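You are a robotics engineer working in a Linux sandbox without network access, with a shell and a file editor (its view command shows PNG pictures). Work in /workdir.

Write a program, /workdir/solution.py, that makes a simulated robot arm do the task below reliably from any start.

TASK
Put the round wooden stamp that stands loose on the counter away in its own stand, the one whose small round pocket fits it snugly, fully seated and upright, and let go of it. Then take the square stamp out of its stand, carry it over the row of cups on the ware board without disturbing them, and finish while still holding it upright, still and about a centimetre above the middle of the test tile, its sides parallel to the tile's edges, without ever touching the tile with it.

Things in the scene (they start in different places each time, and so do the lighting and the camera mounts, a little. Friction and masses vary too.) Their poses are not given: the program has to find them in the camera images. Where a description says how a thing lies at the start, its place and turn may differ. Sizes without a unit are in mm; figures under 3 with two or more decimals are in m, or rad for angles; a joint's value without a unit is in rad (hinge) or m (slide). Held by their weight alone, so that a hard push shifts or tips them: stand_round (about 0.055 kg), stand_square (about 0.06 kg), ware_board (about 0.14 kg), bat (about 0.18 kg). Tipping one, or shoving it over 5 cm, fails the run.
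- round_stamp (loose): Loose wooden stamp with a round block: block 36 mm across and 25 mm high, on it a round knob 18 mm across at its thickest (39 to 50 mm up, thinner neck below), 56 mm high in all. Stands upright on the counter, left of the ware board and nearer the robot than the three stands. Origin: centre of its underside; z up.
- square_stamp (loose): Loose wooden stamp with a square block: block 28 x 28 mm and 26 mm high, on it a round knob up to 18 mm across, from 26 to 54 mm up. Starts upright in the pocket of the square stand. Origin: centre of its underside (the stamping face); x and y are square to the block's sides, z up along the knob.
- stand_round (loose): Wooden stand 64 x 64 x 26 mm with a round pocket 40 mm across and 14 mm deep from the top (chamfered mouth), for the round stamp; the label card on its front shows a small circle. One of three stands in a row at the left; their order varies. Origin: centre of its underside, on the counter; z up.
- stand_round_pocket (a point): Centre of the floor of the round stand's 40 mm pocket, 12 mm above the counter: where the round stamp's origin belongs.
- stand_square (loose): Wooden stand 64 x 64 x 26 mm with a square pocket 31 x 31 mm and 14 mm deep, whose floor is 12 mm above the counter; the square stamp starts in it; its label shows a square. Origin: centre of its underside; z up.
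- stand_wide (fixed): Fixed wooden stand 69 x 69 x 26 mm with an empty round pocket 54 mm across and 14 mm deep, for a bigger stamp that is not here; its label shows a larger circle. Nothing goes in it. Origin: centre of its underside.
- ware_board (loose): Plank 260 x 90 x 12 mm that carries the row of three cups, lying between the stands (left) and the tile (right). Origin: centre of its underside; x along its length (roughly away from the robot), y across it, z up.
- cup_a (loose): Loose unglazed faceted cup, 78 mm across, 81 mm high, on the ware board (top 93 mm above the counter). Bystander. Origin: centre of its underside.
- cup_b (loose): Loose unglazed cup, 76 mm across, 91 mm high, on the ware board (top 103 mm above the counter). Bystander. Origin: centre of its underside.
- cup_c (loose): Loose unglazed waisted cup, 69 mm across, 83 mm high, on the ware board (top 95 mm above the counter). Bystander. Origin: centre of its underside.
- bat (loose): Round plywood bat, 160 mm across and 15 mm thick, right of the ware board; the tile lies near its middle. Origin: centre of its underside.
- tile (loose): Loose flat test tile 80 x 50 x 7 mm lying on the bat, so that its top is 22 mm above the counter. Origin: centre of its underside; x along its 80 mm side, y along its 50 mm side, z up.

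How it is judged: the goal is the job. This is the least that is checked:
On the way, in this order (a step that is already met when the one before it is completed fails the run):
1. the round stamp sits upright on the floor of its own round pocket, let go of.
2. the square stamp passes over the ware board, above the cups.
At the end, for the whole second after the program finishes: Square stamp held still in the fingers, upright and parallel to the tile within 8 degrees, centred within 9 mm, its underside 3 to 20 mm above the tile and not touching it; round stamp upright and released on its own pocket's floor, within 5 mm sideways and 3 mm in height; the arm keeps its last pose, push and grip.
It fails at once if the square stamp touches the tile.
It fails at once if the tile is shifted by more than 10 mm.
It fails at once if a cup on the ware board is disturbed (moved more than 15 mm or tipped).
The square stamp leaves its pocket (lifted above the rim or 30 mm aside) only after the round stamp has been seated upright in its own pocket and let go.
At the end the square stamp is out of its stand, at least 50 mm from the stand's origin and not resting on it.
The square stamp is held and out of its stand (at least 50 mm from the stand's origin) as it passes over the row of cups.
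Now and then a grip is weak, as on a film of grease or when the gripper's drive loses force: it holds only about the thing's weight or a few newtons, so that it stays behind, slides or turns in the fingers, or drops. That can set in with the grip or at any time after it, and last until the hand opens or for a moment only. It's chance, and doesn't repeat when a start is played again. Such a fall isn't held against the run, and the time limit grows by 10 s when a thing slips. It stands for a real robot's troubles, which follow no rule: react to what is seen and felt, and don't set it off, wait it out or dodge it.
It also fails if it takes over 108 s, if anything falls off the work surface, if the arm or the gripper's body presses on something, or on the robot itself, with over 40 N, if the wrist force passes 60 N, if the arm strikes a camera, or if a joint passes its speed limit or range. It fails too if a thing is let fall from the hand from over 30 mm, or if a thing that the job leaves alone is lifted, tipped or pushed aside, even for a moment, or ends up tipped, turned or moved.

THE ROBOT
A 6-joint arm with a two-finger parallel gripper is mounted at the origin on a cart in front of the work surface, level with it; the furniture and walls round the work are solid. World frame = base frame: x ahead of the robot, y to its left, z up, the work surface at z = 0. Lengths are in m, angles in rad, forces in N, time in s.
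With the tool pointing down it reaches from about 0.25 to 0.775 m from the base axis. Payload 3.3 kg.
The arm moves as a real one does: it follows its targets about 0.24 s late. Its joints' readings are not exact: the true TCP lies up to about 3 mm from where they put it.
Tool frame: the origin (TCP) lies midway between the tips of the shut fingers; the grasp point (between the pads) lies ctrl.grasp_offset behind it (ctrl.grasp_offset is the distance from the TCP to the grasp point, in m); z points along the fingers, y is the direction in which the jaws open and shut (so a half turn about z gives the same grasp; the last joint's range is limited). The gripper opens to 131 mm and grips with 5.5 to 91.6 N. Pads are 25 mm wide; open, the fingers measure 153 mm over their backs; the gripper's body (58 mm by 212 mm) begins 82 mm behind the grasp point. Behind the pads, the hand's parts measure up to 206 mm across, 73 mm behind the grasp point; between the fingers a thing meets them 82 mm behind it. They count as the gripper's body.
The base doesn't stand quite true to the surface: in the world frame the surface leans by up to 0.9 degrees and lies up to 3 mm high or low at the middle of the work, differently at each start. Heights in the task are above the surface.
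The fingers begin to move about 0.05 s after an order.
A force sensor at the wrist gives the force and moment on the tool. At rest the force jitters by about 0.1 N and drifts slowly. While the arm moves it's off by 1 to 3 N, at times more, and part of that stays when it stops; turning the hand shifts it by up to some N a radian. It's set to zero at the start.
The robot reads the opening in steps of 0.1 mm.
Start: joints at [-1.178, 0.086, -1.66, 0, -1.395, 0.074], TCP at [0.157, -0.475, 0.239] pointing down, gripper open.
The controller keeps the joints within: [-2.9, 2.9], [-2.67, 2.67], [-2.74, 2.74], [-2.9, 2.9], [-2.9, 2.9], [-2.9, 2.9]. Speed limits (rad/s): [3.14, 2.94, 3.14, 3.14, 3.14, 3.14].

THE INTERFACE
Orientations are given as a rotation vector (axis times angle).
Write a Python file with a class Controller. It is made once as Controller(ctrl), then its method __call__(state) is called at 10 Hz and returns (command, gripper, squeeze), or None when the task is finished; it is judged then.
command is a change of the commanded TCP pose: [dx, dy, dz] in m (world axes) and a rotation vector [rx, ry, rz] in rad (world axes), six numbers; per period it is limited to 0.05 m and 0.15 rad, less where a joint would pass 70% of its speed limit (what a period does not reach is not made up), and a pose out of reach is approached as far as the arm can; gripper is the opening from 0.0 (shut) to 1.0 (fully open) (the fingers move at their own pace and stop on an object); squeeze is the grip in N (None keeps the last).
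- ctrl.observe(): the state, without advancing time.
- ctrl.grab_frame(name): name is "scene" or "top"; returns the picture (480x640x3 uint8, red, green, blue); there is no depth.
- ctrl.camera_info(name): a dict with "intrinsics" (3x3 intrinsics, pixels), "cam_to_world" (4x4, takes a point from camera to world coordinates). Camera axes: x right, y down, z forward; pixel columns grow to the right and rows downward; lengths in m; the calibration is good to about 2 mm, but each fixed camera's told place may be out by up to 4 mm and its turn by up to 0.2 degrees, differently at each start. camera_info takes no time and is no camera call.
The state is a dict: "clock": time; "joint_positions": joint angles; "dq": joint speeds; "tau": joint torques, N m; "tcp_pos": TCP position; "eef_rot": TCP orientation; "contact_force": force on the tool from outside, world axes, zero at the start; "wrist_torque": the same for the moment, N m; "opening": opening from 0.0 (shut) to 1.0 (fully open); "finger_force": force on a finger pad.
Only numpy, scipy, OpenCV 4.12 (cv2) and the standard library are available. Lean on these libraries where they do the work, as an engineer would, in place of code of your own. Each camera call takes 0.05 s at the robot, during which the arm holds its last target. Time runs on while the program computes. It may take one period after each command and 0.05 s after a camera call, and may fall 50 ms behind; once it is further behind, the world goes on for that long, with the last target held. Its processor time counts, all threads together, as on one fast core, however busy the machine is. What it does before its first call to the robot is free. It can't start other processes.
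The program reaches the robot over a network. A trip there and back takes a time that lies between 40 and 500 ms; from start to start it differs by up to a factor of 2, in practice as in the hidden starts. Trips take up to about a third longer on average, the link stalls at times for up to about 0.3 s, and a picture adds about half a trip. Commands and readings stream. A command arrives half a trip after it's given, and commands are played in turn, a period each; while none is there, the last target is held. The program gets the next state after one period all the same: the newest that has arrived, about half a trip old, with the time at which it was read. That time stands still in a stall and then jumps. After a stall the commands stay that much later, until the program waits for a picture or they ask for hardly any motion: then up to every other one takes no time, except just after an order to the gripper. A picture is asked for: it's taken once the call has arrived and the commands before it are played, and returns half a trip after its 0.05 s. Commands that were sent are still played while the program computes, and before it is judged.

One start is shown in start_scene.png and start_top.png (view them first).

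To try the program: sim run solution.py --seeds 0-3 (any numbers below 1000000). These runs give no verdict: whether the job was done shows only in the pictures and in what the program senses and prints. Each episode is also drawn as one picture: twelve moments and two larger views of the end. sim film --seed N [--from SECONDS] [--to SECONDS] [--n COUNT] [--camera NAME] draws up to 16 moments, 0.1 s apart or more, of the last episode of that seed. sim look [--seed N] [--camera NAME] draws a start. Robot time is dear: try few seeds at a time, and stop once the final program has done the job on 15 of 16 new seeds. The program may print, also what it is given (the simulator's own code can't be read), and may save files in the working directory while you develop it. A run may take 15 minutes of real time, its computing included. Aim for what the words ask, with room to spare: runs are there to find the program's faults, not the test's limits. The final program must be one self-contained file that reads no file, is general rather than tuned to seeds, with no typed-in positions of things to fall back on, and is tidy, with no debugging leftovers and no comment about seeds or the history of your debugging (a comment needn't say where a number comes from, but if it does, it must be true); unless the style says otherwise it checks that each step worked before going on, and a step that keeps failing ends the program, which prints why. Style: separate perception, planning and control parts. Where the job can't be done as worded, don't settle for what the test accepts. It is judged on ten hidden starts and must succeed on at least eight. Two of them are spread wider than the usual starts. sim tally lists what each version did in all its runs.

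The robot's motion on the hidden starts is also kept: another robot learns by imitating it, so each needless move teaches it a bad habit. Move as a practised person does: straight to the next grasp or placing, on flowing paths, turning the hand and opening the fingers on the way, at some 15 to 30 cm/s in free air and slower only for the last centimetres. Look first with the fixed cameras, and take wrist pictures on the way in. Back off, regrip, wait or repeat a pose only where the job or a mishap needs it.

View /workdir/start_scene.png

View /workdir/start_top.png

```bash
cd /workdir; ls -la; sim --help; sim run --help; sim film --help; sim look --help; nproc; python3 -c "import cv2,scipy,numpy;print(cv2.__version__,scipy.__version__,numpy.__version__)"
```

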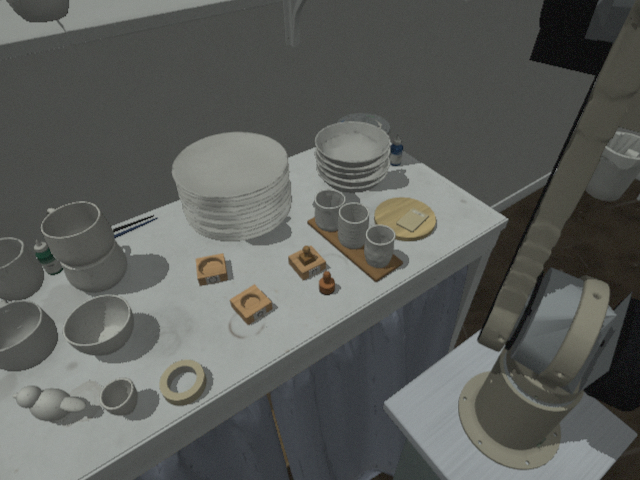

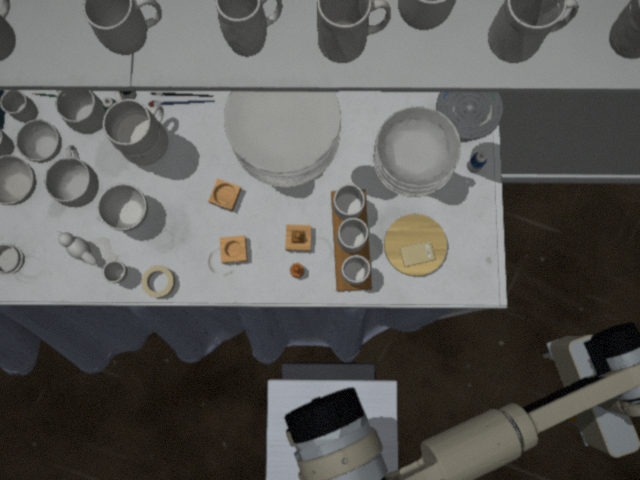

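```text
total 944
drwxr-xr-x  3 agent agent   4096 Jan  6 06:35 .
drwxr-xr-x 23 root  root    4096 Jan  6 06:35 ..
drwxr-xr-x  2 agent agent   4096 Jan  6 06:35 pics
-rw-r--r--  1 agent agent 467161 Jan  1  1970 start_scene.png
-rw-r--r--  1 agent agent 482177 Jan  1  1970 start_top.png
usage: sim [-h] {run,look,film,tally} ...

positional arguments:
  {run,look,film,tally}

options:
  -h, --help            show this help message and exit
usage: sim run [-h] [--seeds SEEDS] [--film] program

positional arguments:
  program

options:
  -h, --help     show this help message and exit
  --seeds SEEDS
  --film
usage: sim film [-h] [--seed SEED] [--from START] [--to STOP] [--n N]
                [--camera CAMERA]

options:
  -h, --help       show this help message and exit
  --seed SEED
  --from START
  --to STOP
  --n N
  --camera CAMERA
usage: sim look [-h] [--seed SEED] [--camera CAMERA]

options:
  -h, --help       show this help message and exit
  --seed SEED
  --camera CAMERA
4
4.12.0 1.16.1 2.3.5
```

```bash
cd /workdir; mkdir -p data; cat > grab.py <<'E'
import numpy as np, pickle, time, os
class Controller:
    def __init__(s, ctrl):
        s.c=ctrl
        print([a for a in dir(ctrl) if not a.startswith('_')], ctrl.grasp_offset)
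    def __call__(s, st):
        c=s.c
        d={'state':st}
        for n in ('scene','top'):
            d[n]=[]
            for i in range(2):
                d[n].append(c.grab_frame(n)); print(c.observe()['clock'])
            d[n+'_info']=c.camera_info(n)
        k=len(os.listdir('/workdir/data'))
        pickle.dump(d,open('/workdir/data/%03d.pkl'%k,'wb'))
        print(k,st,d['scene_info'],d['top_info'])
        return None
E
time sim run grab.py --seeds 0-1; sim look --seed 2; ls pics data
```

```text
seed 0: ran (3.36 s)
  peaks (forces smoothed over 0.04 s; joint_speed as a share of its limit): {'wrist_N': 0.02, 'joint_speed': 0.0}
  printed:
    ['MotionError', 'camera_info', 'grab_frame', 'grasp_offset', 'observe'] 0.0115
    0.3583
    0.8833
    1.3833
    1.9083
    1 {'clock': 0.0, 'joint_positions': array([-1.17800347e+00,  8.64857946e-02, -1.66078036e+00,  1.15358208e-04,
           -1.39520165e+00,  7.39847583e-02]), 'dq': array([ 0.00158435, -0.00074499, -0.00311814, -0.00106873, -0.00138337,
            0.0001932 ]), 'tau': array([-6.46965103e-02, -2.79728454e+01,  1.91371633e+01, -1.00927884e+00,
            4.57666757e-03,  1.44786611e-02]), 'tcp_pos': array([ 0.15666394, -0.47457585,  0.23808295]), 'eef_rot': array([-2.54541819e+00,  1.84036917e+00,  1.07675494e-03]), 'contact_force': array([0., 0., 0.]), 'wrist_torque': array([-5.49476655e-05, -7.73131208e-04,  4.67675108e-04]), 'finger_force': 0.0, 'opening': 1.0002134471718251} {'intrinsics': array([[425.0008805 ,   0.        , 325.75120269],
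           [  0.        , 425.0008805 , 237.98970556],
           [  0.        ,   0.        ,   1.        ]]), 'cam_to_world': array([[-0.61174379, -0.53944699,  0.57859008, -0.0850951 ],
           [-0.79061063,  0.44147227, -0.42430775,  0.43860969],
           [-0.02653994, -0.7170071 , -0.69656044,  0.73349054],
           [ 0.        ,  0.        ,  0.        ,  1.        ]])} {'intrinsics': array([[622.4522616 ,   0.        , 316.39109181],
           [  0.        , 622.4522616 , 240.79055581],
           [  0.        ,   0.        ,   1.        ]]), 'cam_to_world': array([[ 0.00400739, -0.98300439,  0.18353832,  0.23460014],
           [-0.99997383, -0.0028337 ,  0.00665667,  0.03828284],
           [-0.00602344, -0.18356019, -0.98299002,  1.56931845],
           [ 0.        ,  0.        ,  0.        ,  1.        ]])}
seed 1: ran (3.32 s)
  peaks (forces smoothed over 0.04 s; joint_speed as a share of its limit): {'wrist_N': 0.04, 'joint_speed': 0.0}
  printed:
    ['MotionError', 'camera_info', 'grab_frame', 'grasp_offset', 'observe'] 0.0115
    0.3583
    0.8667
    1.3667
    1.8667
    0 {'clock': 0.0, 'joint_positions': array([-1.17800438e+00,  8.64954055e-02, -1.66078992e+00,  1.01873571e-04,
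           -1.39519776e+00,  7.40035991e-02]), 'dq': array([-0.00068733,  0.00065004, -0.00242214,  0.0001248 ,  0.00282169,
            0.00215707]), 'tau': array([  0.28972325, -22.0591926 ,  19.12810893,  -0.95210196,
             0.03100476,   0.03370759]), 'tcp_pos': array([ 0.15665808, -0.47457495,  0.23807439]), 'eef_rot': array([-2.54540485e+00,  1.84039322e+00,  1.10813651e-03]), 'contact_force': array([0., 0., 0.]), 'wrist_torque': array([0.00896103, 0.00597368, 0.00337661]), 'finger_force': 0.0, 'opening': 1.0002134471718251} {'intrinsics': array([[425.0008805 ,   0.        , 325.75120269],
           [  0.        , 425.0008805 , 237.98970556],
           [  0.        ,   0.        ,   1.        ]]), 'cam_to_world': array([[-0.5713073 , -0.5738255 ,  0.58679832, -0.06084756],
           [-0.8207272 ,  0.39607461, -0.41174236,  0.46312288],
           [ 0.00385235, -0.71683276, -0.69723451,  0.73848612],
           [ 0.        ,  0.        ,  0.        ,  1.        ]])} {'intrinsics': array([[622.4522616 ,   0.        , 316.39109181],
           [  0.        , 622.4522616 , 240.79055581],
           [  0.        ,   0.        ,   1.        ]]), 'cam_to_world': array([[-0.01909189, -0.98837934,  0.15080379,  0.25588267],
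           [-0.9998079 ,  0.01820433, -0.00726401,  0.04122448],
           [ 0.00443432, -0.1509135 , -0.98853703,  1.56671174],
           [ 0.        ,  0.        ,  0.        ,  1.        ]])}
2 run
picture: /workdir/pics/look_1.png
data:
000.pkl
001.pkl

pics:
look_1.png

real	0m17.297s
user	0m0.034s
sys	0m0.008s
```

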